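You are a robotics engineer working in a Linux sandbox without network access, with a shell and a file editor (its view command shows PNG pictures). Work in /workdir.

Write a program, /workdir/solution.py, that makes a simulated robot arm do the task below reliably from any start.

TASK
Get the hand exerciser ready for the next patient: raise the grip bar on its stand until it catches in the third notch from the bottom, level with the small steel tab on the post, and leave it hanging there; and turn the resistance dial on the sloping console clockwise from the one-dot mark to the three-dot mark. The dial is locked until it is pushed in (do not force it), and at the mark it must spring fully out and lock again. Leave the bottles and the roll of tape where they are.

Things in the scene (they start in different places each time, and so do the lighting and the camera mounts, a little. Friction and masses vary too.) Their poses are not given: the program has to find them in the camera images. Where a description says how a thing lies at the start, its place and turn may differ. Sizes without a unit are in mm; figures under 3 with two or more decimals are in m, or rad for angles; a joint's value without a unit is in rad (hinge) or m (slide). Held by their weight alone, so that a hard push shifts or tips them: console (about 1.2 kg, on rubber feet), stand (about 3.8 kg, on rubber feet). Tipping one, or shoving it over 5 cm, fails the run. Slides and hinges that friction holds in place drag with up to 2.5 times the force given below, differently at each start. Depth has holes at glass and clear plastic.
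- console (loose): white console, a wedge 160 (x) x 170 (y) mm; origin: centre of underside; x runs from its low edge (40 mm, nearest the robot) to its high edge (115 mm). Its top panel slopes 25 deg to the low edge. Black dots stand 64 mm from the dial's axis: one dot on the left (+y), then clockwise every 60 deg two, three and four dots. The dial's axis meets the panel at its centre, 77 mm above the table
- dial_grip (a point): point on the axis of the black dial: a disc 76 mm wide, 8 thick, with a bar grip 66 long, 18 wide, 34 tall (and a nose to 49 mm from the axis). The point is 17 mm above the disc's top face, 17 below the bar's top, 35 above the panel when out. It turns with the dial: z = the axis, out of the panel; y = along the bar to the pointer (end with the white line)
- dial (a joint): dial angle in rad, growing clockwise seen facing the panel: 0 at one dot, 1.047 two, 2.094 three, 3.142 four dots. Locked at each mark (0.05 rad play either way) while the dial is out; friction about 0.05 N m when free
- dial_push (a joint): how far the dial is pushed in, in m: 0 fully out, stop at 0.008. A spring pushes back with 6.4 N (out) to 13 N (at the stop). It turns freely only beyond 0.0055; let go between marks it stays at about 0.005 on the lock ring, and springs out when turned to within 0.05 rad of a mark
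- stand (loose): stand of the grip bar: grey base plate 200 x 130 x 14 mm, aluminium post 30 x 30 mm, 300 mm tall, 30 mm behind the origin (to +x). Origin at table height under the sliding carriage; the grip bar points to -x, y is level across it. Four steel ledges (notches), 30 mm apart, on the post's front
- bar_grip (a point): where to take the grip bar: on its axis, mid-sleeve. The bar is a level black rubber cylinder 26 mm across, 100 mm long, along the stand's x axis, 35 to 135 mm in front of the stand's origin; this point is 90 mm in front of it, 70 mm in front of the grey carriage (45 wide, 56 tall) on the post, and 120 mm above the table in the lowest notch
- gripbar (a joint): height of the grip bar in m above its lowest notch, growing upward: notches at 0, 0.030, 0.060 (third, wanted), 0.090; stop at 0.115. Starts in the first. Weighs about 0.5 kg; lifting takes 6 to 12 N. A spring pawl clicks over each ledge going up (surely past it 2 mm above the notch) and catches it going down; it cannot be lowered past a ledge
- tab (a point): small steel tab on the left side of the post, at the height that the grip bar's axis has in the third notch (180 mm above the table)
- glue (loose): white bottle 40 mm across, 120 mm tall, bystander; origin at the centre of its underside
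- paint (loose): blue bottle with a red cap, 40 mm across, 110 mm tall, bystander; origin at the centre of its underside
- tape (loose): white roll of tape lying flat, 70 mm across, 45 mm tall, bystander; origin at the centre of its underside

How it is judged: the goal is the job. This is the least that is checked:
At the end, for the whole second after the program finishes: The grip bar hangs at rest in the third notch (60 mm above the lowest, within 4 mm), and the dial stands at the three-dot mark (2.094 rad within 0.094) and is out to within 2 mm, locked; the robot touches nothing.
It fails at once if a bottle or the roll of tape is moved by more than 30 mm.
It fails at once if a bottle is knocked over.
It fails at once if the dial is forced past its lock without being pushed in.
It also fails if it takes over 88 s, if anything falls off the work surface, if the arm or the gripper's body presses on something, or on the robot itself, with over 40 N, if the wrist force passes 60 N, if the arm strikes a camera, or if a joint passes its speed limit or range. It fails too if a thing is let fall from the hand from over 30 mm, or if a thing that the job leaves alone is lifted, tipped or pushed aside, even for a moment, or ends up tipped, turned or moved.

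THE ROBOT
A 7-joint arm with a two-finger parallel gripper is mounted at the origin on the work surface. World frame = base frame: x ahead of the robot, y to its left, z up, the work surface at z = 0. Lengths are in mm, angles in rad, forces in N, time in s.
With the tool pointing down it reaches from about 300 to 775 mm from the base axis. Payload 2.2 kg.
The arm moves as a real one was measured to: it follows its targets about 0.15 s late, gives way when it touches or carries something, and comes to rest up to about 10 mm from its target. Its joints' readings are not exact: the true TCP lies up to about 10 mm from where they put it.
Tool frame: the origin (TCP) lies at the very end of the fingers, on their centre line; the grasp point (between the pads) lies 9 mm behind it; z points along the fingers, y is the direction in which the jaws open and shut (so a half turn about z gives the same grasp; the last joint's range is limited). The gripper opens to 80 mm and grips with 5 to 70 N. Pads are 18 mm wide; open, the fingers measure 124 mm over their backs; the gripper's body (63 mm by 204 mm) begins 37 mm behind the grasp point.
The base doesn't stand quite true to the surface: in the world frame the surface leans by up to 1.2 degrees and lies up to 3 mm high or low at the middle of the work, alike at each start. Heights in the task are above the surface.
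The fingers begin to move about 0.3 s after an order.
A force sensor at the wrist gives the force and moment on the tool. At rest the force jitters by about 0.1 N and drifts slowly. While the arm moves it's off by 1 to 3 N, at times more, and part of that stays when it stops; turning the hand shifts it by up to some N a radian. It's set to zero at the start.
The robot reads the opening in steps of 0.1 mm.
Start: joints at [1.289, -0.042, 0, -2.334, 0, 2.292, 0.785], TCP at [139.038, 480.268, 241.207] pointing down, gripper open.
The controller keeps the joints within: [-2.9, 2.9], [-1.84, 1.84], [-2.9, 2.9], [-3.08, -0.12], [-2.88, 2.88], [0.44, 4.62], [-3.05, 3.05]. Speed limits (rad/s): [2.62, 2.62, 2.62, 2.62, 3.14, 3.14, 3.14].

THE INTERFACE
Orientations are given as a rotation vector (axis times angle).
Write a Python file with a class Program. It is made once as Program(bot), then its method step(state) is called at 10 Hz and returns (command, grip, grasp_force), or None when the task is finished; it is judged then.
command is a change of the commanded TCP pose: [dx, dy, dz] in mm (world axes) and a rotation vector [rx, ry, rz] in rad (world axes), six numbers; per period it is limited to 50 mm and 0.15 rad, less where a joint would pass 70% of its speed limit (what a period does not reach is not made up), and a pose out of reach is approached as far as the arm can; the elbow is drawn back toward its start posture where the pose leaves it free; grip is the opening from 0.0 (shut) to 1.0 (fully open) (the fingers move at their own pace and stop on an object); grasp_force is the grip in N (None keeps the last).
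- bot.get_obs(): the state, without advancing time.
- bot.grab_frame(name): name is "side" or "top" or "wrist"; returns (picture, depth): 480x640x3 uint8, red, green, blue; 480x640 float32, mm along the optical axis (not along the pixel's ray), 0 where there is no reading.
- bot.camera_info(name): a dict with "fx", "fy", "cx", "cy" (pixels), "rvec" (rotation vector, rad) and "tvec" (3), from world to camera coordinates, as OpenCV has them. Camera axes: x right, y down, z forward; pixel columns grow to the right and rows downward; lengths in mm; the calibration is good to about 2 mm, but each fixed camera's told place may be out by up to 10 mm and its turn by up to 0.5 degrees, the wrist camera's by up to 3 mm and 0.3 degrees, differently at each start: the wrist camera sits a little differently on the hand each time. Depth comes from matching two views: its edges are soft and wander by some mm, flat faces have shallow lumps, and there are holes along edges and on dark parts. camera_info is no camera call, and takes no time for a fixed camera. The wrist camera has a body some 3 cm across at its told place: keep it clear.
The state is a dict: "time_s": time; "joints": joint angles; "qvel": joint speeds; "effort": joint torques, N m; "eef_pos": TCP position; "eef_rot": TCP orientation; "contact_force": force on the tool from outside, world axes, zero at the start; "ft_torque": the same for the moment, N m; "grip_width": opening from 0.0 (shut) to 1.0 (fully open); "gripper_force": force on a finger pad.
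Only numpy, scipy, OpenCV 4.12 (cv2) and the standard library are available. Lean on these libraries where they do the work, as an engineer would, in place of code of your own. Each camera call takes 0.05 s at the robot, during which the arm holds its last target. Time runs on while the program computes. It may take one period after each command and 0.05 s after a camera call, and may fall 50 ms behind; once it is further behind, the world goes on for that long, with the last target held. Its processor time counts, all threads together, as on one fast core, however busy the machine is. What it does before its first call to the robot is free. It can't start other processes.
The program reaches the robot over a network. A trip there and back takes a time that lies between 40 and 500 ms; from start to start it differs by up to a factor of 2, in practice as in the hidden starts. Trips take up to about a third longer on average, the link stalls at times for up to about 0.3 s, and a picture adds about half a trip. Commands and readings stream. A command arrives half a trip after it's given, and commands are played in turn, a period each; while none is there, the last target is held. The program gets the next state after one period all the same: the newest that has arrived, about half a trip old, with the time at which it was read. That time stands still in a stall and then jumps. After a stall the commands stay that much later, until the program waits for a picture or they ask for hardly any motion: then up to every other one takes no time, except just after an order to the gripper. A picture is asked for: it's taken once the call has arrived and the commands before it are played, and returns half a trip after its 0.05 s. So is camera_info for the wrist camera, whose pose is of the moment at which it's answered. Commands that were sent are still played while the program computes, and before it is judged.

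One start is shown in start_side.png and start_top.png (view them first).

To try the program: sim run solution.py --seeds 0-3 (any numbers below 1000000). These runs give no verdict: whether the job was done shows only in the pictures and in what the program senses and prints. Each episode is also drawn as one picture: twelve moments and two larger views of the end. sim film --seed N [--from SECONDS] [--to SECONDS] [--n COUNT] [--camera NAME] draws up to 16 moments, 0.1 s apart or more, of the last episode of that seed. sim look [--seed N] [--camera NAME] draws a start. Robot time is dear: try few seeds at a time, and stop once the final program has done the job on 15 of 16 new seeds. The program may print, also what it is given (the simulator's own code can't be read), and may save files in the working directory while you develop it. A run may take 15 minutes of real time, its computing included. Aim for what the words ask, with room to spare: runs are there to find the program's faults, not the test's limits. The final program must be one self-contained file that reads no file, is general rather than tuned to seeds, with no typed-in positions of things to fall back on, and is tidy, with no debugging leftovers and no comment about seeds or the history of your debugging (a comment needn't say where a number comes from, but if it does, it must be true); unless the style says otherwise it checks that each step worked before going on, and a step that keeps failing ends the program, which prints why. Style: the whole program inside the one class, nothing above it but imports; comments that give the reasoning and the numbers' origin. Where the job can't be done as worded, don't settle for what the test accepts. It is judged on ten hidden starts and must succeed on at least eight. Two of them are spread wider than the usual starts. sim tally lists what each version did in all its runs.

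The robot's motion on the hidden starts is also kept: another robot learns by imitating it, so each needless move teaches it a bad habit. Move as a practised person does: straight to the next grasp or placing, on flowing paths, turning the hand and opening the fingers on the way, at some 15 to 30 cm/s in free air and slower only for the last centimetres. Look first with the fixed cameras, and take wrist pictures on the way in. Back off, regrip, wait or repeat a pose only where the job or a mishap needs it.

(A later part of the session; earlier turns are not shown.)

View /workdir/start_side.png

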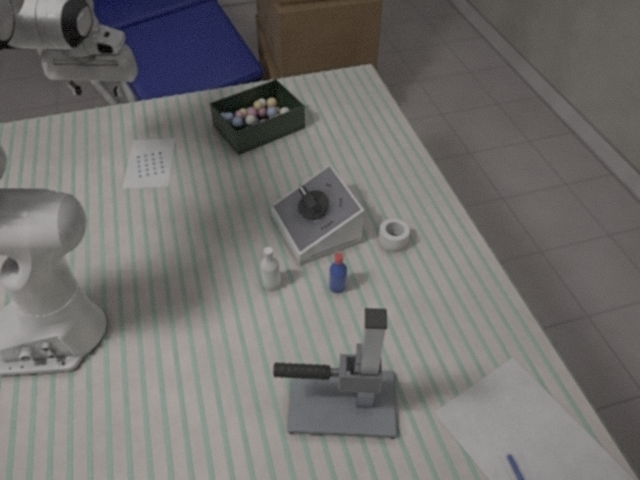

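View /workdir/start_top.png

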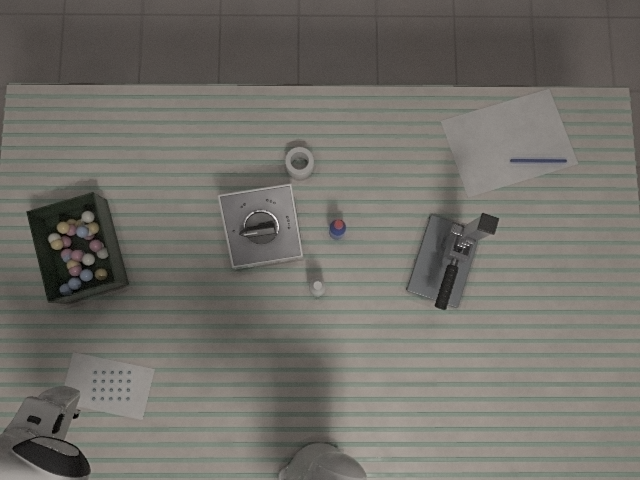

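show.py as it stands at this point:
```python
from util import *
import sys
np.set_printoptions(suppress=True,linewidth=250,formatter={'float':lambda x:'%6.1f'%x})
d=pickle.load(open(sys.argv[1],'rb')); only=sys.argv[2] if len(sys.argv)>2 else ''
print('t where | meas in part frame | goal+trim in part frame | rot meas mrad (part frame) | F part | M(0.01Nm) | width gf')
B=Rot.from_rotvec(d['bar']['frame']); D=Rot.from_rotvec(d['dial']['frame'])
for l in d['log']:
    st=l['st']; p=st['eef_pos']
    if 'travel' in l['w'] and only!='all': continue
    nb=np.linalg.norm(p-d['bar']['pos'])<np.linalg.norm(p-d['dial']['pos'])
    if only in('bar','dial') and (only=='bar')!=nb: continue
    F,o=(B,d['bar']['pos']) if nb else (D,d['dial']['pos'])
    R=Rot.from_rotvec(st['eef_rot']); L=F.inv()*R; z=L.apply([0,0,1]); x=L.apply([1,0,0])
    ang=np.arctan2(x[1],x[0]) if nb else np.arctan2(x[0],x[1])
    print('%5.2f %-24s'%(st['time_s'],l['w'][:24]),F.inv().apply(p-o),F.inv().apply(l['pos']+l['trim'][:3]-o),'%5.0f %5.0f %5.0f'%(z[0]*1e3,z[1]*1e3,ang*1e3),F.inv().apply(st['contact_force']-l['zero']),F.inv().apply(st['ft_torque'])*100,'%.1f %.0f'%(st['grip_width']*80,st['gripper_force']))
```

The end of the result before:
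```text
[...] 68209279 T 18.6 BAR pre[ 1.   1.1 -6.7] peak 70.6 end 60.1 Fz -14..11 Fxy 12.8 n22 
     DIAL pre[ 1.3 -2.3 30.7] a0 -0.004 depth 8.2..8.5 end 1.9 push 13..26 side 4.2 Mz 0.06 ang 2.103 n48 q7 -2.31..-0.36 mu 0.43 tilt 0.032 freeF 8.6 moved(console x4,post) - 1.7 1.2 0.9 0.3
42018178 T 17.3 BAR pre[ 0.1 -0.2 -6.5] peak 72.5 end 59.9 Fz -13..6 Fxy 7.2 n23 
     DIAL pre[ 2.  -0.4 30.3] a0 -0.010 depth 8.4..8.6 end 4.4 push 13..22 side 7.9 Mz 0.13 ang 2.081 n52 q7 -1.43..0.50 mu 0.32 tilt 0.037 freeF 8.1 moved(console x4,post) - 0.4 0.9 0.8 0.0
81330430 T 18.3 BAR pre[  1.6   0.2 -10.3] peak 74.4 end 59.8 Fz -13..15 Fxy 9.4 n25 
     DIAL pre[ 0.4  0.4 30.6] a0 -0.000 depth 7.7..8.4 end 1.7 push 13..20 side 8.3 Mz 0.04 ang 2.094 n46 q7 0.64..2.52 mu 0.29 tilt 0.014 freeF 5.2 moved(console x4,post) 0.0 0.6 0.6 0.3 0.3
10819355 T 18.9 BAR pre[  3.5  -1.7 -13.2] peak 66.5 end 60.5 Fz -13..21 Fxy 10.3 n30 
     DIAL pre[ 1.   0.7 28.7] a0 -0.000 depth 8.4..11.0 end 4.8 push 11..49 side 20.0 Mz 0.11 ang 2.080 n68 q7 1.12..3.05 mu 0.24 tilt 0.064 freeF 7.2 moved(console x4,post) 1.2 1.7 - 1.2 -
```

```bash
cd /workdir; python3 - <<'E'
import re
s=open('show.py').read()
s=s.replace("'%.1f %.0f'%(st['grip_width']*80,st['gripper_force']))","'%.1f'%(st['grip_width']*80),' '.join('%.2f'%q for q in st['joints']))").replace("l['w'][:24]","l['w'][-14:]").replace("%-24s","%-14s").replace("%6.1f","%5.1f").replace(",F.inv().apply(st['ft_torque'])*100","")
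open('show.py','w').write(s)
E
python3 show.py data/r_1799220833710819355.pkl
```

View /workdir/pics/film_22_11.png

```text
t where | meas in part frame | goal+trim in part frame | rot meas mrad (part frame) | F part | M(0.01Nm) | width gf
 2.14 grasp:270      [-21.1  -7.4 118.5] [-12.9  -1.3 107.0]   -29   -24    -1 [  0.7  -0.3  -0.1] 51.9 0.62 -0.16 -0.07 -2.78 -1.01 2.90 0.59
 2.36 grasp:270      [-19.7  -5.9 114.8] [ -5.9   0.7  96.2]   -26   -24    -3 [  0.3  -0.2  -0.0] 51.9 0.60 -0.15 -0.05 -2.77 -1.03 2.91 0.61
 2.46 grasp:270      [-18.7  -5.4 114.6] [ -0.3   2.3  84.5]   -23   -24    -4 [  0.3  -0.1   0.6] 51.9 0.59 -0.14 -0.05 -2.77 -1.04 2.91 0.61
 2.56 grasp:270      [-14.9  -5.2 112.7] [  2.3   3.1  71.9]   -12   -22    -4 [  0.3   0.3   1.2] 51.9 0.58 -0.13 -0.04 -2.75 -1.07 2.92 0.64
 2.66 grasp:270      [ -8.4  -5.3 106.5] [  2.2   3.1  59.0]     2   -19    -4 [  1.2  -0.1   1.2] 51.9 0.56 -0.10 -0.04 -2.73 -1.14 2.93 0.70
 2.76 grasp:270      [ -3.0  -5.2  95.6] [  2.0   3.2  47.3]    10   -17    -3 [  1.1  -0.2   0.3] 51.9 0.54 -0.05 -0.04 -2.69 -1.23 2.95 0.77
 2.86 grasp:270      [ -0.8  -4.6  81.7] [  2.0   3.4  38.0]    11   -17    -3 [  0.9  -0.8   0.3] 51.9 0.53 0.00 -0.04 -2.65 -1.31 2.96 0.84
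 2.96 grasp:270      [ -1.3  -3.3  67.1] [  2.0   3.5  31.5]     7   -17    -3 [  0.6  -1.0   0.5] 51.9 0.52 0.06 -0.04 -2.61 -1.39 2.97 0.91
 3.06 grasp:270      [ -2.0  -1.8  53.8] [  2.1   3.6  27.8]     3   -17    -3 [  0.7  -0.2  -0.2] 51.9 0.52 0.11 -0.04 -2.57 -1.45 2.98 0.98
 3.16 grasp:270      [ -1.9  -0.6  43.1] [  2.2   3.6  26.3]     1   -15    -3 [  0.3   0.4   0.1] 51.9 0.51 0.15 -0.04 -2.54 -1.51 2.98 1.03
 3.26 grasp:270      [ -1.3   0.2  35.4] [  2.3   3.6  26.2]     0   -12    -2 [  0.6  -0.1  -1.3] 51.9 0.51 0.18 -0.04 -2.52 -1.55 2.99 1.07
 3.36 grasp:293      [ -0.6   0.8  30.8] [  2.3   3.6  26.2]     1    -8    -1 [  0.0   0.0   0.0] 51.9 0.51 0.20 -0.04 -2.50 -1.57 2.99 1.10
 3.46 grasp:293      [  0.1   1.3  28.8] [  2.3   3.4  26.2]     1    -5    -0 [  0.0   0.0   0.0] 51.9 0.51 0.21 -0.04 -2.49 -1.59 3.00 1.11
 3.56 grasp:293      [  0.7   1.5  28.6] [  2.2   3.3  26.2]     2    -3     0 [  0.0   0.0   0.0] 51.9 0.51 0.21 -0.04 -2.49 -1.59 3.00 1.11
 3.66 grasp:293      [  0.9   1.4  28.7] [  2.1   3.1  26.2]     3    -1     1 [  0.0   0.0   0.0] 51.9 0.51 0.21 -0.04 -2.49 -1.60 3.00 1.12
 3.76 grasp:293      [  1.0   1.1  28.7] [  2.0   3.0  26.2]     3    -1     1 [  0.0   0.0   0.0] 49.2 0.50 0.21 -0.04 -2.49 -1.60 3.00 1.12
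 3.86 grasp:293      [  1.0   0.7  28.7] [  2.0   3.0  26.2]     3    -0     1 [  0.1  -0.1  -0.2] 40.5 0.50 0.21 -0.04 -2.49 -1.60 3.00 1.12
 3.96 grasp:293      [  1.1   0.4  28.7] [  2.0   3.0  26.2]     2     0     1 [  0.2   0.2  -0.2] 30.6 0.50 0.21 -0.04 -2.49 -1.60 3.00 1.12
 4.06 grasp:293      [ -0.3   0.3  28.2] [  2.0   3.0  26.2]    -1     1    -0 [ -3.8  -0.3  -0.7] 20.7 0.50 0.21 -0.04 -2.49 -1.60 3.01 1.12
 4.16 :187>slide:321 [ -1.3   0.4  27.9] [  1.5   2.9  25.5]    -3     3    -0 [ -2.4  -0.7   1.1] 17.6 0.50 0.21 -0.04 -2.49 -1.60 3.01 1.12
 4.26 :187>slide:321 [ -1.4   0.4  27.9] [ -0.4   2.4  21.4]    -3     3    -0 [ -1.6  -0.1  -0.1] 17.6 0.50 0.21 -0.04 -2.49 -1.60 3.01 1.12
 4.36 :187>slide:321 [ -1.4   0.4  27.9] [ -2.5   1.9  16.7]    -3     4    -1 [ -0.5   0.6  -1.2] 17.6 0.50 0.21 -0.04 -2.49 -1.60 3.01 1.12
 4.46 :187>slide:321 [ -1.5   0.3  27.8] [ -4.6   1.4  12.0]    -2     4    -1 [  0.3   0.7   2.9] 17.6 0.50 0.22 -0.04 -2.49 -1.61 3.01 1.13
 4.55 :187>slide:321 [ -1.7   0.2  27.7] [ -6.3   1.0   7.9]     3     6    -2 [  1.3   0.8   5.9] 17.6 0.49 0.22 -0.04 -2.49 -1.64 3.01 1.15
 4.66 :187>slide:321 [ -1.9   0.1  26.3] [ -7.6   0.6   5.0]     9     9    -2 [  2.8   1.0   7.3] 17.6 0.49 0.22 -0.03 -2.48 -1.68 3.01 1.19
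 4.76 :187>slide:321 [ -2.1  -0.1  23.4] [ -8.4   0.4   3.2]    13    11    -2 [  3.6   1.4   8.9] 17.6 0.48 0.23 -0.03 -2.47 -1.72 3.01 1.23
 4.86 :187>slide:321 [ -2.2  -0.2  20.3] [ -8.7   0.4   2.5]    15    14    -2 [  4.8   0.6  11.5] 17.6 0.48 0.24 -0.02 -2.46 -1.75 3.01 1.26
 4.96 :187>slide:321 [ -2.2  -0.2  19.5] [ -8.7   0.4   2.4]    18    17    -3 [  3.8  -0.7  15.6] 17.7 0.47 0.25 -0.01 -2.46 -1.77 3.01 1.28
 5.06 n:190>turn:224 [ -2.3  -0.2  19.5] [ -8.9   0.3   2.3]    20    20    -2 [  4.2  -0.8  16.2] 17.7 0.46 0.25 -0.00 -2.45 -1.79 3.01 1.29
 5.16 n:190>turn:224 [ -2.3  -0.2  19.5] [ -9.1   0.3   2.3]    20    22    -2 [  4.3  -0.6  16.2] 17.7 0.45 0.25 0.01 -2.45 -1.79 3.01 1.30
 5.25 n:190>turn:224 [ -2.3  -0.3  19.5] [ -9.3   0.5   2.2]    20    23    -1 [  4.5  -0.9  16.3] 17.7 0.44 0.25 0.01 -2.45 -1.80 3.01 1.30
 5.36 n:190>turn:224 [ -2.3  -0.2  19.5] [ -9.4   0.6   2.2]    19    25     8 [  4.6  -0.8  16.2] 17.7 0.43 0.25 0.02 -2.45 -1.80 3.01 1.31
 5.46 n:190>turn:224 [ -2.4  -0.2  19.5] [ -9.5   0.8   2.1]    18    26    40 [  4.7  -1.2  15.8] 17.7 0.42 0.25 0.03 -2.45 -1.80 3.01 1.34
 5.56 n:190>turn:224 [ -2.4  -0.2  19.5] [ -9.5   1.0   2.1]    17    28   100 [  5.9  -0.0  14.5] 17.7 0.40 0.25 0.05 -2.45 -1.80 3.01 1.40
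 5.66 n:190>turn:224 [ -2.3  -0.1  19.5] [ -9.5   1.2   1.9]    16    30   185 [  4.6  -0.3  12.8] 17.6 0.39 0.25 0.06 -2.45 -1.80 3.01 1.48
 5.76 n:190>turn:224 [ -2.2  -0.1  19.4] [ -9.5   1.4   1.8]    15    32   281 [  3.7  -3.7  17.1] 17.6 0.37 0.25 0.08 -2.45 -1.80 3.01 1.57
 5.86 n:190>turn:224 [ -2.1  -0.1  19.4] [ -9.6   1.3   1.8]    16    32   381 [  3.4  -3.9  18.4] 17.6 0.36 0.25 0.09 -2.45 -1.80 3.01 1.67
 5.96 n:190>turn:224 [ -2.0  -0.0  19.3] [ -9.9   1.1   1.8]    16    33   484 [  2.4  -3.8  18.9] 17.6 0.34 0.25 0.11 -2.45 -1.81 3.00 1.78
 6.06 n:190>turn:224 [ -2.0  -0.1  19.3] [-10.2   0.9   1.8]    17    32   587 [  3.0  -3.4  19.6] 17.6 0.33 0.25 0.12 -2.45 -1.81 3.00 1.88
 6.16 n:190>turn:224 [ -1.9  -0.1  19.3] [-10.5   0.6   1.8]    18    31   691 [  3.3  -3.8  19.1] 17.6 0.32 0.25 0.13 -2.45 -1.81 2.99 1.98
 6.26 n:190>turn:224 [ -1.9  -0.2  19.3] [-10.8   0.4   1.8]    19    30   794 [  2.7  -3.1  18.6] 17.6 0.31 0.25 0.14 -2.45 -1.81 2.99 2.09
 6.36 n:190>turn:224 [ -1.8  -0.3  19.3] [-11.1   0.2   1.8]    21    29   898 [  2.5  -3.5  19.2] 17.6 0.29 0.25 0.16 -2.45 -1.81 2.99 2.19
 6.46 n:190>turn:224 [ -1.8  -0.3  19.2] [-11.4  -0.1   1.8]    22    28  1003 [  1.7  -3.3  19.5] 17.6 0.28 0.25 0.17 -2.45 -1.81 2.98 2.30
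 6.56 n:190>turn:224 [ -1.8  -0.4  19.2] [-11.7  -0.4   1.8]    23    27  1107 [  3.1  -1.9  19.1] 17.6 0.27 0.25 0.18 -2.46 -1.81 2.98 2.40
 6.66 n:190>turn:224 [ -1.8  -0.5  19.2] [-11.9  -0.5   1.8]    24    26  1211 [  2.5  -0.7  18.7] 17.6 0.26 0.25 0.19 -2.46 -1.82 2.97 2.50
 6.76 n:190>turn:224 [ -1.9  -0.5  19.1] [-12.1  -0.6   1.8]    25    25  1315 [  5.6  -0.1  19.4] 17.6 0.25 0.25 0.20 -2.46 -1.82 2.97 2.61
 6.86 n:190>turn:224 [ -1.8  -0.6  19.1] [-12.1  -0.7   1.8]    25    25  1420 [  3.8  -0.4  18.8] 17.6 0.24 0.25 0.21 -2.46 -1.82 2.97 2.71
 6.96 n:190>turn:224 [ -1.8  -0.6  19.1] [-12.0  -0.7   1.8]    26    25  1525 [  5.2  -1.2  18.4] 17.6 0.23 0.26 0.22 -2.46 -1.82 2.96 2.82
 7.06 n:190>turn:224 [ -1.9  -0.7  19.0] [-12.1  -0.9   1.8]    30    19  1620 [  5.2  -1.2  22.4] 17.6 0.20 0.26 0.26 -2.46 -1.82 2.95 2.91
 7.16 n:190>turn:224 [ -2.1  -0.8  18.7] [-12.1  -1.0   2.0]    38     7  1691 [  9.7   1.0  30.0] 17.6 0.09 0.26 0.38 -2.47 -1.82 2.90 2.97
 7.26 n:190>turn:224 [ -2.2  -0.9  18.2] [-11.9  -0.9   3.1]    45    -3  1739 [ 16.0   2.3  42.5] 17.6 -0.07 0.28 0.54 -2.47 -1.82 2.84 3.01
 7.36 n:190>turn:224 [ -2.4  -1.0  17.7] [-10.9  -0.6   6.0]    54   -14  1779 [ 19.5   4.5  48.9] 17.6 -0.24 0.32 0.73 -2.48 -1.83 2.77 3.03
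 7.46 n:190>turn:234 [ -2.2  -0.8  17.3] [ -9.5  -0.3   9.6]    60   -22  1821 [ 16.2   1.9  48.8] 17.6 -0.41 0.38 0.90 -2.49 -1.85 2.68 3.04
 7.56 n:190>turn:234 [ -1.9  -0.6  17.3] [ -8.4  -0.1  13.3]    52   -14  1865 [ 10.6  -0.6  44.6] 17.6 -0.53 0.44 1.02 -2.50 -1.85 2.63 3.05
 7.66 n:190>turn:234 [ -1.9  -0.3  17.3] [ -7.8  -0.1  16.3]    39    -0  1900 [  9.5   0.0  37.3] 17.6 -0.59 0.49 1.07 -2.50 -1.85 2.61 3.05
 7.76 n:190>turn:234 [ -1.9  -0.2  17.4] [ -7.6  -0.1  18.5]    33     7  1918 [  8.6  -0.8  30.8] 17.6 -0.62 0.51 1.09 -2.50 -1.85 2.60 3.05
 7.86 n:190>turn:234 [ -1.9  -0.1  17.4] [ -7.6  -0.2  19.7]    32     7  1923 [  8.6  -0.1  22.9] 17.6 -0.63 0.52 1.10 -2.50 -1.85 2.59 3.05
 7.96 n:190>turn:234 [ -1.9  -0.1  17.5] [ -7.5  -0.2  19.9]    32     6  1923 [  8.6   1.1  17.4] 17.6 -0.63 0.52 1.10 -2.50 -1.85 2.59 3.05
 8.06 n:190>turn:234 [ -1.9  -0.1  17.6] [ -7.5  -0.1  19.9]    33     4  1924 [  8.9   2.7  12.0] 17.6 -0.63 0.52 1.11 -2.50 -1.85 2.58 3.05
 8.16 n:190>turn:234 [ -1.8  -0.1  17.5] [ -7.3   0.1  19.4]    34    -2  1929 [ 10.0   3.4  10.7] 17.6 -0.65 0.54 1.12 -2.50 -1.85 2.56 3.05
 8.26 n:190>turn:234 [ -1.8  -0.1  17.5] [ -6.9   0.5  18.8]    33    -7  1944 [ 10.0   3.8  11.0] 17.6 -0.67 0.57 1.15 -2.50 -1.85 2.53 3.05
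 8.36 n:190>turn:234 [ -1.7   0.0  17.3] [ -6.6   0.9  18.1]    28    -7  1965 [  9.5   0.9  16.7] 17.6 -0.70 0.60 1.18 -2.50 -1.85 2.50 3.05
 8.46 n:190>turn:234 [ -1.7   0.1  17.2] [ -6.4   0.9  18.1]    21    -1  1982 [  8.7   1.0  17.2] 17.6 -0.72 0.63 1.20 -2.51 -1.85 2.48 3.05
 8.56 n:190>turn:234 [ -1.8   0.2  17.2] [ -6.3   1.0  18.1]    17     3  1992 [  8.9  -0.3  18.8] 17.6 -0.73 0.64 1.20 -2.51 -1.85 2.48 3.05
 8.66 n:190>turn:234 [ -1.8   0.2  17.2] [ -6.3   1.0  18.1]    16     3  1994 [  8.6  -0.3  18.8] 17.6 -0.73 0.65 1.21 -2.51 -1.85 2.47 3.05
 8.76 n:190>turn:234 [ -1.8   0.2  17.2] [ -6.3   1.0  18.1]    18    -1  1994 [  8.2   2.0  14.1] 17.6 -0.73 0.65 1.21 -2.51 -1.85 2.46 3.05
 8.86 n:190>turn:234 [ -1.7   0.2  17.1] [ -6.2   1.1  17.9]    22   -10  1996 [  9.4   1.6  14.2] 17.6 -0.74 0.67 1.23 -2.51 -1.86 2.43 3.05
 8.95 n:190>turn:234 [ -1.7   0.2  17.0] [ -6.0   1.3  17.7]    24   -13  2005 [  9.2   1.9  15.2] 17.6 -0.76 0.70 1.25 -2.51 -1.87 2.40 3.05
 9.06 n:190>turn:234 [ -1.7   0.2  16.9] [ -5.9   1.4  17.6]    25   -12  2022 [  9.1   2.1  16.1] 17.6 -0.79 0.76 1.27 -2.51 -1.89 2.35 3.05
 9.16 n:190>turn:234 [ -1.6   0.4  16.9] [ -5.7   1.5  17.5]    23    -7  2042 [  8.9  -0.2  18.7] 17.6 -0.81 0.81 1.30 -2.52 -1.90 2.31 3.05
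 9.26 n:190>turn:234 [ -1.7   0.5  16.8] [ -5.7   1.5  17.5]    18     1  2061 [  8.4   0.2  18.4] 17.6 -0.83 0.85 1.31 -2.52 -1.91 2.28 3.05
 9.36 :198>slide:321 [ -1.8   0.6  16.8] [ -5.6   1.5  17.9]    14     6  2071 [  8.6  -0.9  19.6] 17.6 -0.84 0.87 1.31 -2.52 -1.91 2.27 3.05
 9.46 :198>slide:321 [ -1.8   0.7  16.8] [ -4.9   1.4  20.0]    13     7  2075 [  9.0  -0.9  18.5] 17.6 -0.84 0.88 1.32 -2.52 -1.92 2.27 3.05
 9.55 :198>slide:321 [ -1.8   0.7  16.8] [ -4.1   1.2  22.5]    13     7  2075 [  8.8  -0.1  17.2] 17.6 -0.84 0.88 1.32 -2.52 -1.92 2.27 3.05
 9.66 :198>slide:321 [ -1.8   0.7  16.8] [ -3.3   1.0  24.9]    13     7  2075 [  8.7  -0.1  14.8] 17.6 -0.84 0.88 1.32 -2.52 -1.92 2.27 3.05
 9.76 :198>slide:321 [ -1.8   0.7  16.9] [ -2.4   0.8  27.0]    13     6  2075 [  8.0   0.7  11.3] 17.6 -0.84 0.88 1.32 -2.52 -1.92 2.27 3.05
 9.86 :198>slide:321 [ -1.7   0.8  17.3] [ -1.7   0.7  28.6]    14     7  2075 [  7.4   0.3  11.2] 17.6 -0.85 0.88 1.32 -2.52 -1.92 2.27 3.05
 9.95 :198>slide:321 [ -1.7   0.8  18.5] [ -1.2   0.7  29.5]    15     8  2075 [  6.7   0.3  10.6] 17.6 -0.85 0.88 1.32 -2.53 -1.92 2.27 3.05
10.06 :198>slide:321 [ -1.7   0.8  20.0] [ -0.9   0.7  29.8]    16    10  2075 [  6.9   0.8   9.1] 17.6 -0.86 0.88 1.33 -2.53 -1.92 2.27 3.05
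10.16 :198>slide:321 [ -1.6   0.8  21.1] [ -0.6   0.7  29.9]    17    11  2075 [  6.6   1.4   8.2] 17.6 -0.86 0.88 1.33 -2.53 -1.92 2.27 3.05
10.26 :199>creep:332 [ -1.6   0.8  21.6] [ -0.4   0.8  29.9]    18    11  2076 [  6.6   1.5   7.6] 17.6 -0.86 0.88 1.33 -2.53 -1.92 2.27 3.05
10.36 :199>creep:332 [ -1.6   0.8  21.8] [ -0.1   0.9  29.9]    17    12  2076 [  6.4   1.3   7.5] 17.6 -0.86 0.88 1.34 -2.53 -1.91 2.27 3.05
10.46 :199>creep:332 [ -1.6   0.8  21.9] [  0.2   1.1  30.9]    17    11  2076 [  6.4   1.5   7.3] 17.6 -0.86 0.88 1.34 -2.53 -1.91 2.27 3.05
10.56 :199>creep:332 [ -1.6   0.8  21.9] [  0.5   1.2  31.9]    17    11  2077 [  6.3   1.3   7.1] 17.6 -0.86 0.88 1.34 -2.53 -1.91 2.27 3.05
10.66 :199>creep:332 [ -1.6   0.9  22.0] [  0.7   1.3  32.9]    17    11  2077 [  5.7   1.0   7.2] 17.6 -0.86 0.88 1.34 -2.53 -1.91 2.27 3.05
10.76 :199>creep:332 [ -1.5   0.9  22.4] [  0.9   1.3  33.9]    16    11  2079 [  5.4   0.7   6.8] 17.6 -0.86 0.88 1.34 -2.53 -1.91 2.27 3.05
10.86 :199>creep:332 [ -1.5   0.9  23.0] [  1.1   1.4  34.9]    15    10  2080 [  5.1   0.4   6.2] 17.6 -0.87 0.88 1.34 -2.53 -1.91 2.26 3.05
10.96 release:302    [ -1.5   0.9  23.7] [  1.1   1.4  34.9]    15    10  2081 [  5.3   0.6   5.7] 17.6 -0.87 0.88 1.34 -2.54 -1.91 2.26 3.05
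11.06 release:302    [ -1.5   1.0  24.4] [  1.1   1.4  34.9]    14    11  2081 [  5.0   0.4   5.3] 17.6 -0.87 0.88 1.35 -2.54 -1.90 2.26 3.05
13.36 grasp:270      [-36.1  11.9  57.6] [-16.0   5.3  66.0]   130    34   103 [  0.6   0.2  -0.1] 51.9 -1.84 0.86 1.59 -2.49 -1.13 2.26 1.04
13.57 grasp:270      [-32.3  11.7  55.1] [ -6.5   1.0  57.3]   137    14   122 [  0.0  -0.0   0.8] 51.9 -1.82 0.80 1.57 -2.49 -1.12 2.31 1.02
13.67 grasp:270      [-31.5  10.8  55.0] [  1.5  -2.2  47.0]   137     5   122 [ -0.0  -0.0   1.1] 51.9 -1.82 0.78 1.57 -2.49 -1.11 2.33 1.02
13.78 grasp:270      [-28.6   9.0  50.5] [  5.5  -3.1  34.7]   143     6   113 [ -0.1   1.5   1.6] 51.9 -1.80 0.75 1.54 -2.49 -1.10 2.37 1.02
13.88 grasp:270      [-23.1   5.6  40.7] [  7.6  -3.0  23.0]   151    10    96 [  1.9   0.1   0.8] 51.9 -1.76 0.72 1.48 -2.47 -1.09 2.42 1.03
13.97 grasp:270      [-16.7   3.3  28.3] [  9.4  -3.0  13.6]   155    11    75 [  1.7  -0.2  -0.1] 51.9 -1.69 0.69 1.40 -2.45 -1.09 2.47 1.05
14.07 grasp:270      [-11.5   3.3  15.1] [ 10.8  -3.0   7.1]   154    11    62 [ -0.4   0.9   1.2] 51.9 -1.62 0.67 1.32 -2.43 -1.09 2.51 1.07
14.18 grasp:270      [ -7.8   3.8   2.9] [ 11.6  -3.1   3.4]   152    10    54 [ -0.2  -0.0  -0.5] 51.9 -1.55 0.65 1.25 -2.42 -1.09 2.55 1.08
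14.28 grasp:270      [ -4.9   3.6  -6.9] [ 12.0  -3.2   2.0]   152     8    47 [  0.4   0.4  -0.6] 51.9 -1.49 0.64 1.19 -2.41 -1.09 2.58 1.09
14.38 grasp:270      [ -2.5   2.8 -13.9] [ 12.2  -3.3   1.9]   154     6    40 [ -0.3  -0.2  -1.3] 51.9 -1.44 0.62 1.13 -2.40 -1.09 2.61 1.10
14.47 grasp:282      [ -0.5   2.1 -18.1] [ 12.4  -3.4   1.9]   158     5    33 [  0.2   0.4   0.4] 51.9 -1.40 0.61 1.09 -2.39 -1.07 2.64 1.10
14.57 grasp:282      [  1.0   1.6 -19.8] [ 12.2  -3.6   4.6]   161     3    24 [  0.2  -0.3   0.7] 51.9 -1.37 0.59 1.06 -2.39 -1.06 2.67 1.10
14.68 grasp:282      [  2.6   0.7 -19.7] [ 11.8  -3.7   7.3]   164    -2    12 [ -0.2   0.5   1.0] 51.9 -1.34 0.56 1.03 -2.39 -1.03 2.69 1.10
14.78 grasp:282      [  4.3  -0.3 -18.5] [ 11.7  -3.6   7.2]   166    -7     0 [  0.4   0.6   0.2] 51.9 -1.31 0.54 1.01 -2.39 -1.00 2.71 1.10
14.88 grasp:282      [  5.8  -1.0 -16.0] [ 11.6  -3.6   7.2]   167   -10    -7 [  0.3   1.1   0.6] 51.9 -1.29 0.52 0.99 -2.40 -0.97 2.72 1.09
14.97 grasp:293      [  6.1  -1.6 -13.5] [ 11.1  -3.4   7.1]   168   -12   -11 [  0.0   0.0   0.0] 51.9 -1.28 0.49 0.98 -2.40 -0.93 2.73 1.07
15.07 grasp:293      [  5.2  -2.0 -12.5] [ 10.8  -3.2   7.1]   167   -15   -11 [  0.0   0.0   0.0] 51.9 -1.26 0.47 0.96 -2.41 -0.90 2.75 1.05
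15.18 grasp:293      [  4.3  -2.0 -12.6] [ 10.5  -2.9   7.0]   166   -15   -11 [  0.0   0.0   0.0] 51.9 -1.24 0.45 0.94 -2.41 -0.87 2.76 1.03
15.28 grasp:293      [  3.8  -1.8 -12.9] [ 10.4  -2.7   7.0]   167   -13   -10 [  0.0   0.0   0.0] 51.9 -1.22 0.44 0.92 -2.42 -0.84 2.78 1.00
15.38 grasp:293      [  3.5  -1.7 -13.2] [ 10.2  -2.5   7.0]   167   -11    -9 [  0.0   0.0   0.0] 49.2 -1.20 0.43 0.90 -2.42 -0.81 2.79 0.98
15.47 grasp:293      [  3.4  -1.6 -13.3] [ 10.2  -2.5   7.0]   168   -10    -8 [ -0.3  -0.3   0.1] 40.5 -1.17 0.42 0.88 -2.43 -0.78 2.80 0.96
15.57 grasp:293      [  3.2  -1.5 -13.4] [ 10.2  -2.5   7.0]   169    -8    -7 [ -0.0  -0.2   0.2] 30.6 -1.15 0.40 0.86 -2.43 -0.75 2.81 0.94
15.68 :134>slide:321 [  3.4   0.5 -13.4] [ 10.1  -2.5   8.0]   170    -6    -4 [  1.3   1.0  -1.4] 24.9 -1.13 0.39 0.84 -2.44 -0.73 2.82 0.92
15.78 :134>slide:321 [  3.4   0.4 -13.4] [  9.5  -2.2  13.9]   170    -6    -4 [ -0.1   0.8   0.6] 24.9 -1.11 0.38 0.82 -2.44 -0.70 2.83 0.90
15.88 :134>slide:321 [  3.5   0.4 -13.3] [  8.7  -1.9  20.9]   170    -6    -4 [  0.6   0.4  -0.8] 24.9 -1.09 0.37 0.80 -2.44 -0.67 2.84 0.88
15.97 :134>slide:321 [  3.5   0.4 -12.9] [  7.9  -1.5  27.8]   168    -3    -4 [  3.2  -0.5  -7.7] 24.9 -1.07 0.37 0.79 -2.45 -0.64 2.84 0.86
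16.07 :134>slide:321 [  3.6   0.2 -11.0] [  7.3  -1.2  34.8]   168     4    -5 [  2.5   1.9  -7.4] 24.9 -1.06 0.36 0.79 -2.45 -0.59 2.84 0.82
16.18 :134>slide:321 [  3.8   0.1  -6.3] [  6.6  -0.8  41.8]   170     7    -5 [  1.8   0.9  -7.2] 24.9 -1.06 0.34 0.79 -2.46 -0.54 2.84 0.78
16.27 :134>slide:321 [  4.1  -0.1   0.7] [  5.9  -0.4  48.7]   174     6    -5 [  1.2  -1.1  -8.1] 24.9 -1.06 0.31 0.80 -2.46 -0.47 2.84 0.73
16.38 :134>slide:321 [  4.3  -0.3   8.8] [  5.2  -0.1  55.5]   179     3    -5 [  4.8  -2.3 -12.7] 24.9 -1.06 0.28 0.81 -2.47 -0.41 2.84 0.68
16.48 :134>slide:321 [  4.6  -0.6  16.0] [  4.6   0.1  61.5]   186     3    -5 [  0.4  -2.0  -9.0] 24.9 -1.06 0.25 0.82 -2.48 -0.34 2.84 0.63
16.57 :134>slide:321 [  4.8  -0.8  24.0] [  4.3   0.1  65.9]   193     1    -5 [  2.3  -2.8  -8.2] 24.9 -1.07 0.21 0.83 -2.49 -0.27 2.84 0.58
16.68 :134>slide:321 [  4.9  -1.2  31.9] [  4.2   0.1  68.4]   199    -2    -5 [  2.9  -1.6  -6.9] 24.9 -1.07 0.18 0.84 -2.50 -0.20 2.84 0.53
16.77 :134>slide:321 [  4.9  -1.4  38.2] [  4.3  -0.0  69.5]   203    -4    -5 [  8.2  -2.7 -11.8] 24.9 -1.07 0.16 0.85 -2.50 -0.15 2.83 0.49
16.87 :134>slide:321 [  4.8  -1.3  42.0] [  5.2  -0.3  69.6]   205    -1    -5 [  8.8  -3.6 -12.5] 24.9 -1.06 0.14 0.85 -2.51 -0.10 2.82 0.46
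16.98 :135>creep:332 [  4.3  -1.1  44.2] [  6.1  -0.7  69.6]   205    -0    -5 [  6.7  -2.8  -8.8] 24.9 -1.05 0.13 0.84 -2.51 -0.07 2.82 0.44
17.07 :135>creep:332 [  4.3  -1.2  45.8] [  6.9  -1.0  69.6]   205    -3    -5 [  6.2  -3.3  -8.4] 24.9 -1.03 0.12 0.82 -2.51 -0.05 2.82 0.43
17.18 :135>creep:332 [  4.3  -1.2  46.3] [  7.5  -1.4  71.6]   204    -6    -5 [  5.6  -3.1  -6.9] 24.9 -1.00 0.11 0.80 -2.51 -0.05 2.81 0.42
17.27 :135>creep:332 [  4.3  -1.3  46.3] [  8.1  -1.7  73.6]   203    -9    -5 [  5.5  -2.5  -5.9] 24.9 -0.97 0.11 0.77 -2.51 -0.04 2.81 0.42
17.38 :135>creep:332 [  4.3  -1.3  46.4] [  8.7  -1.9  75.6]   202   -11    -5 [  5.5  -2.3  -7.2] 24.9 -0.95 0.11 0.75 -2.51 -0.04 2.81 0.42
17.48 :135>creep:332 [  4.3  -1.4  46.5] [  9.2  -2.2  77.6]   201   -11    -5 [  5.5  -2.2  -8.4] 24.9 -0.92 0.10 0.72 -2.51 -0.03 2.81 0.41
17.57 :135>creep:332 [  4.4  -1.4  46.8] [  9.8  -2.4  79.6]   200   -10    -5 [  4.9  -1.4  -8.8] 24.9 -0.90 0.10 0.70 -2.51 -0.02 2.81 0.41
17.68 :135>creep:332 [  4.4  -1.5  47.8] [ 10.3  -2.6  79.6]   197   -10    -5 [  4.3  -1.6  -8.7] 24.9 -0.87 0.10 0.67 -2.50 -0.01 2.80 0.40
17.77 :135>creep:332 [  4.4  -1.6  49.7] [ 10.7  -2.7  79.6]   195   -12    -5 [  2.9  -0.6  -6.9] 24.9 -0.85 0.09 0.65 -2.50 0.00 2.80 0.39
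17.88 :141>slide:321 [  4.4  -1.7  51.8] [ 10.6  -2.7  78.3]   193   -14    -5 [  2.6  -1.1  -6.7] 24.9 -0.83 0.08 0.63 -2.50 0.01 2.79 0.39
17.98 :141>slide:321 [  4.4  -1.8  53.0] [  9.4  -2.6  70.8]   192   -16    -5 [  2.6  -0.7  -6.8] 24.9 -0.80 0.08 0.61 -2.50 0.01 2.79 0.39
18.07 :141>slide:321 [  4.4  -1.8  53.1] [  8.1  -2.4  62.2]   191   -17    -5 [  1.4   0.1  -4.2] 24.9 -0.78 0.08 0.59 -2.50 0.01 2.78 0.39
18.18 :141>slide:321 [  4.3  -1.8  52.8] [  6.9  -2.2  54.8]   190   -18    -4 [  3.1  -0.2  -3.5] 24.9 -0.76 0.08 0.57 -2.50 0.01 2.78 0.39
18.27 :141>slide:321 [  4.1  -1.7  52.1] [  6.2  -2.0  49.2]   189   -19    -3 [  8.0  -1.5  -3.4] 24.9 -0.74 0.08 0.55 -2.50 0.01 2.78 0.39
18.37 :141>slide:321 [  3.9  -1.6  49.9] [  6.5  -2.1  46.0]   188   -17    -4 [ 10.0  -2.5  -3.0] 24.9 -0.72 0.08 0.53 -2.50 0.01 2.79 0.39
18.48 :141>slide:321 [  4.0  -1.7  47.2] [  7.1  -2.2  44.7]   188   -17    -4 [ -1.6   2.8  15.5] 24.9 -0.70 0.09 0.50 -2.50 0.01 2.80 0.39
18.57 :141>slide:321 [  3.9  -1.7  47.1] [  7.0  -2.0  44.6]   188   -19    -1 [ -3.3   4.0  21.5] 24.9 -0.68 0.09 0.48 -2.50 0.01 2.80 0.39
18.68 release:302    [  3.9  -1.7  47.1] [  7.0  -2.0  44.6]   188   -22     0 [ -3.8   4.3  22.7] 24.9 -0.66 0.09 0.47 -2.50 0.01 2.80 0.39
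18.77 release:302    [  3.9  -1.7  47.1] [  7.0  -2.0  44.6]   187   -23     0 [ -3.9   4.1  23.2] 24.9 -0.64 0.09 0.45 -2.50 0.01 2.80 0.39
18.88                [  3.9  -1.7  47.1] [  6.9  -2.0  45.0]   187   -24     1 [ -3.7   4.1  23.3] 24.9 -0.63 0.08 0.43 -2.50 0.01 2.80 0.39
```

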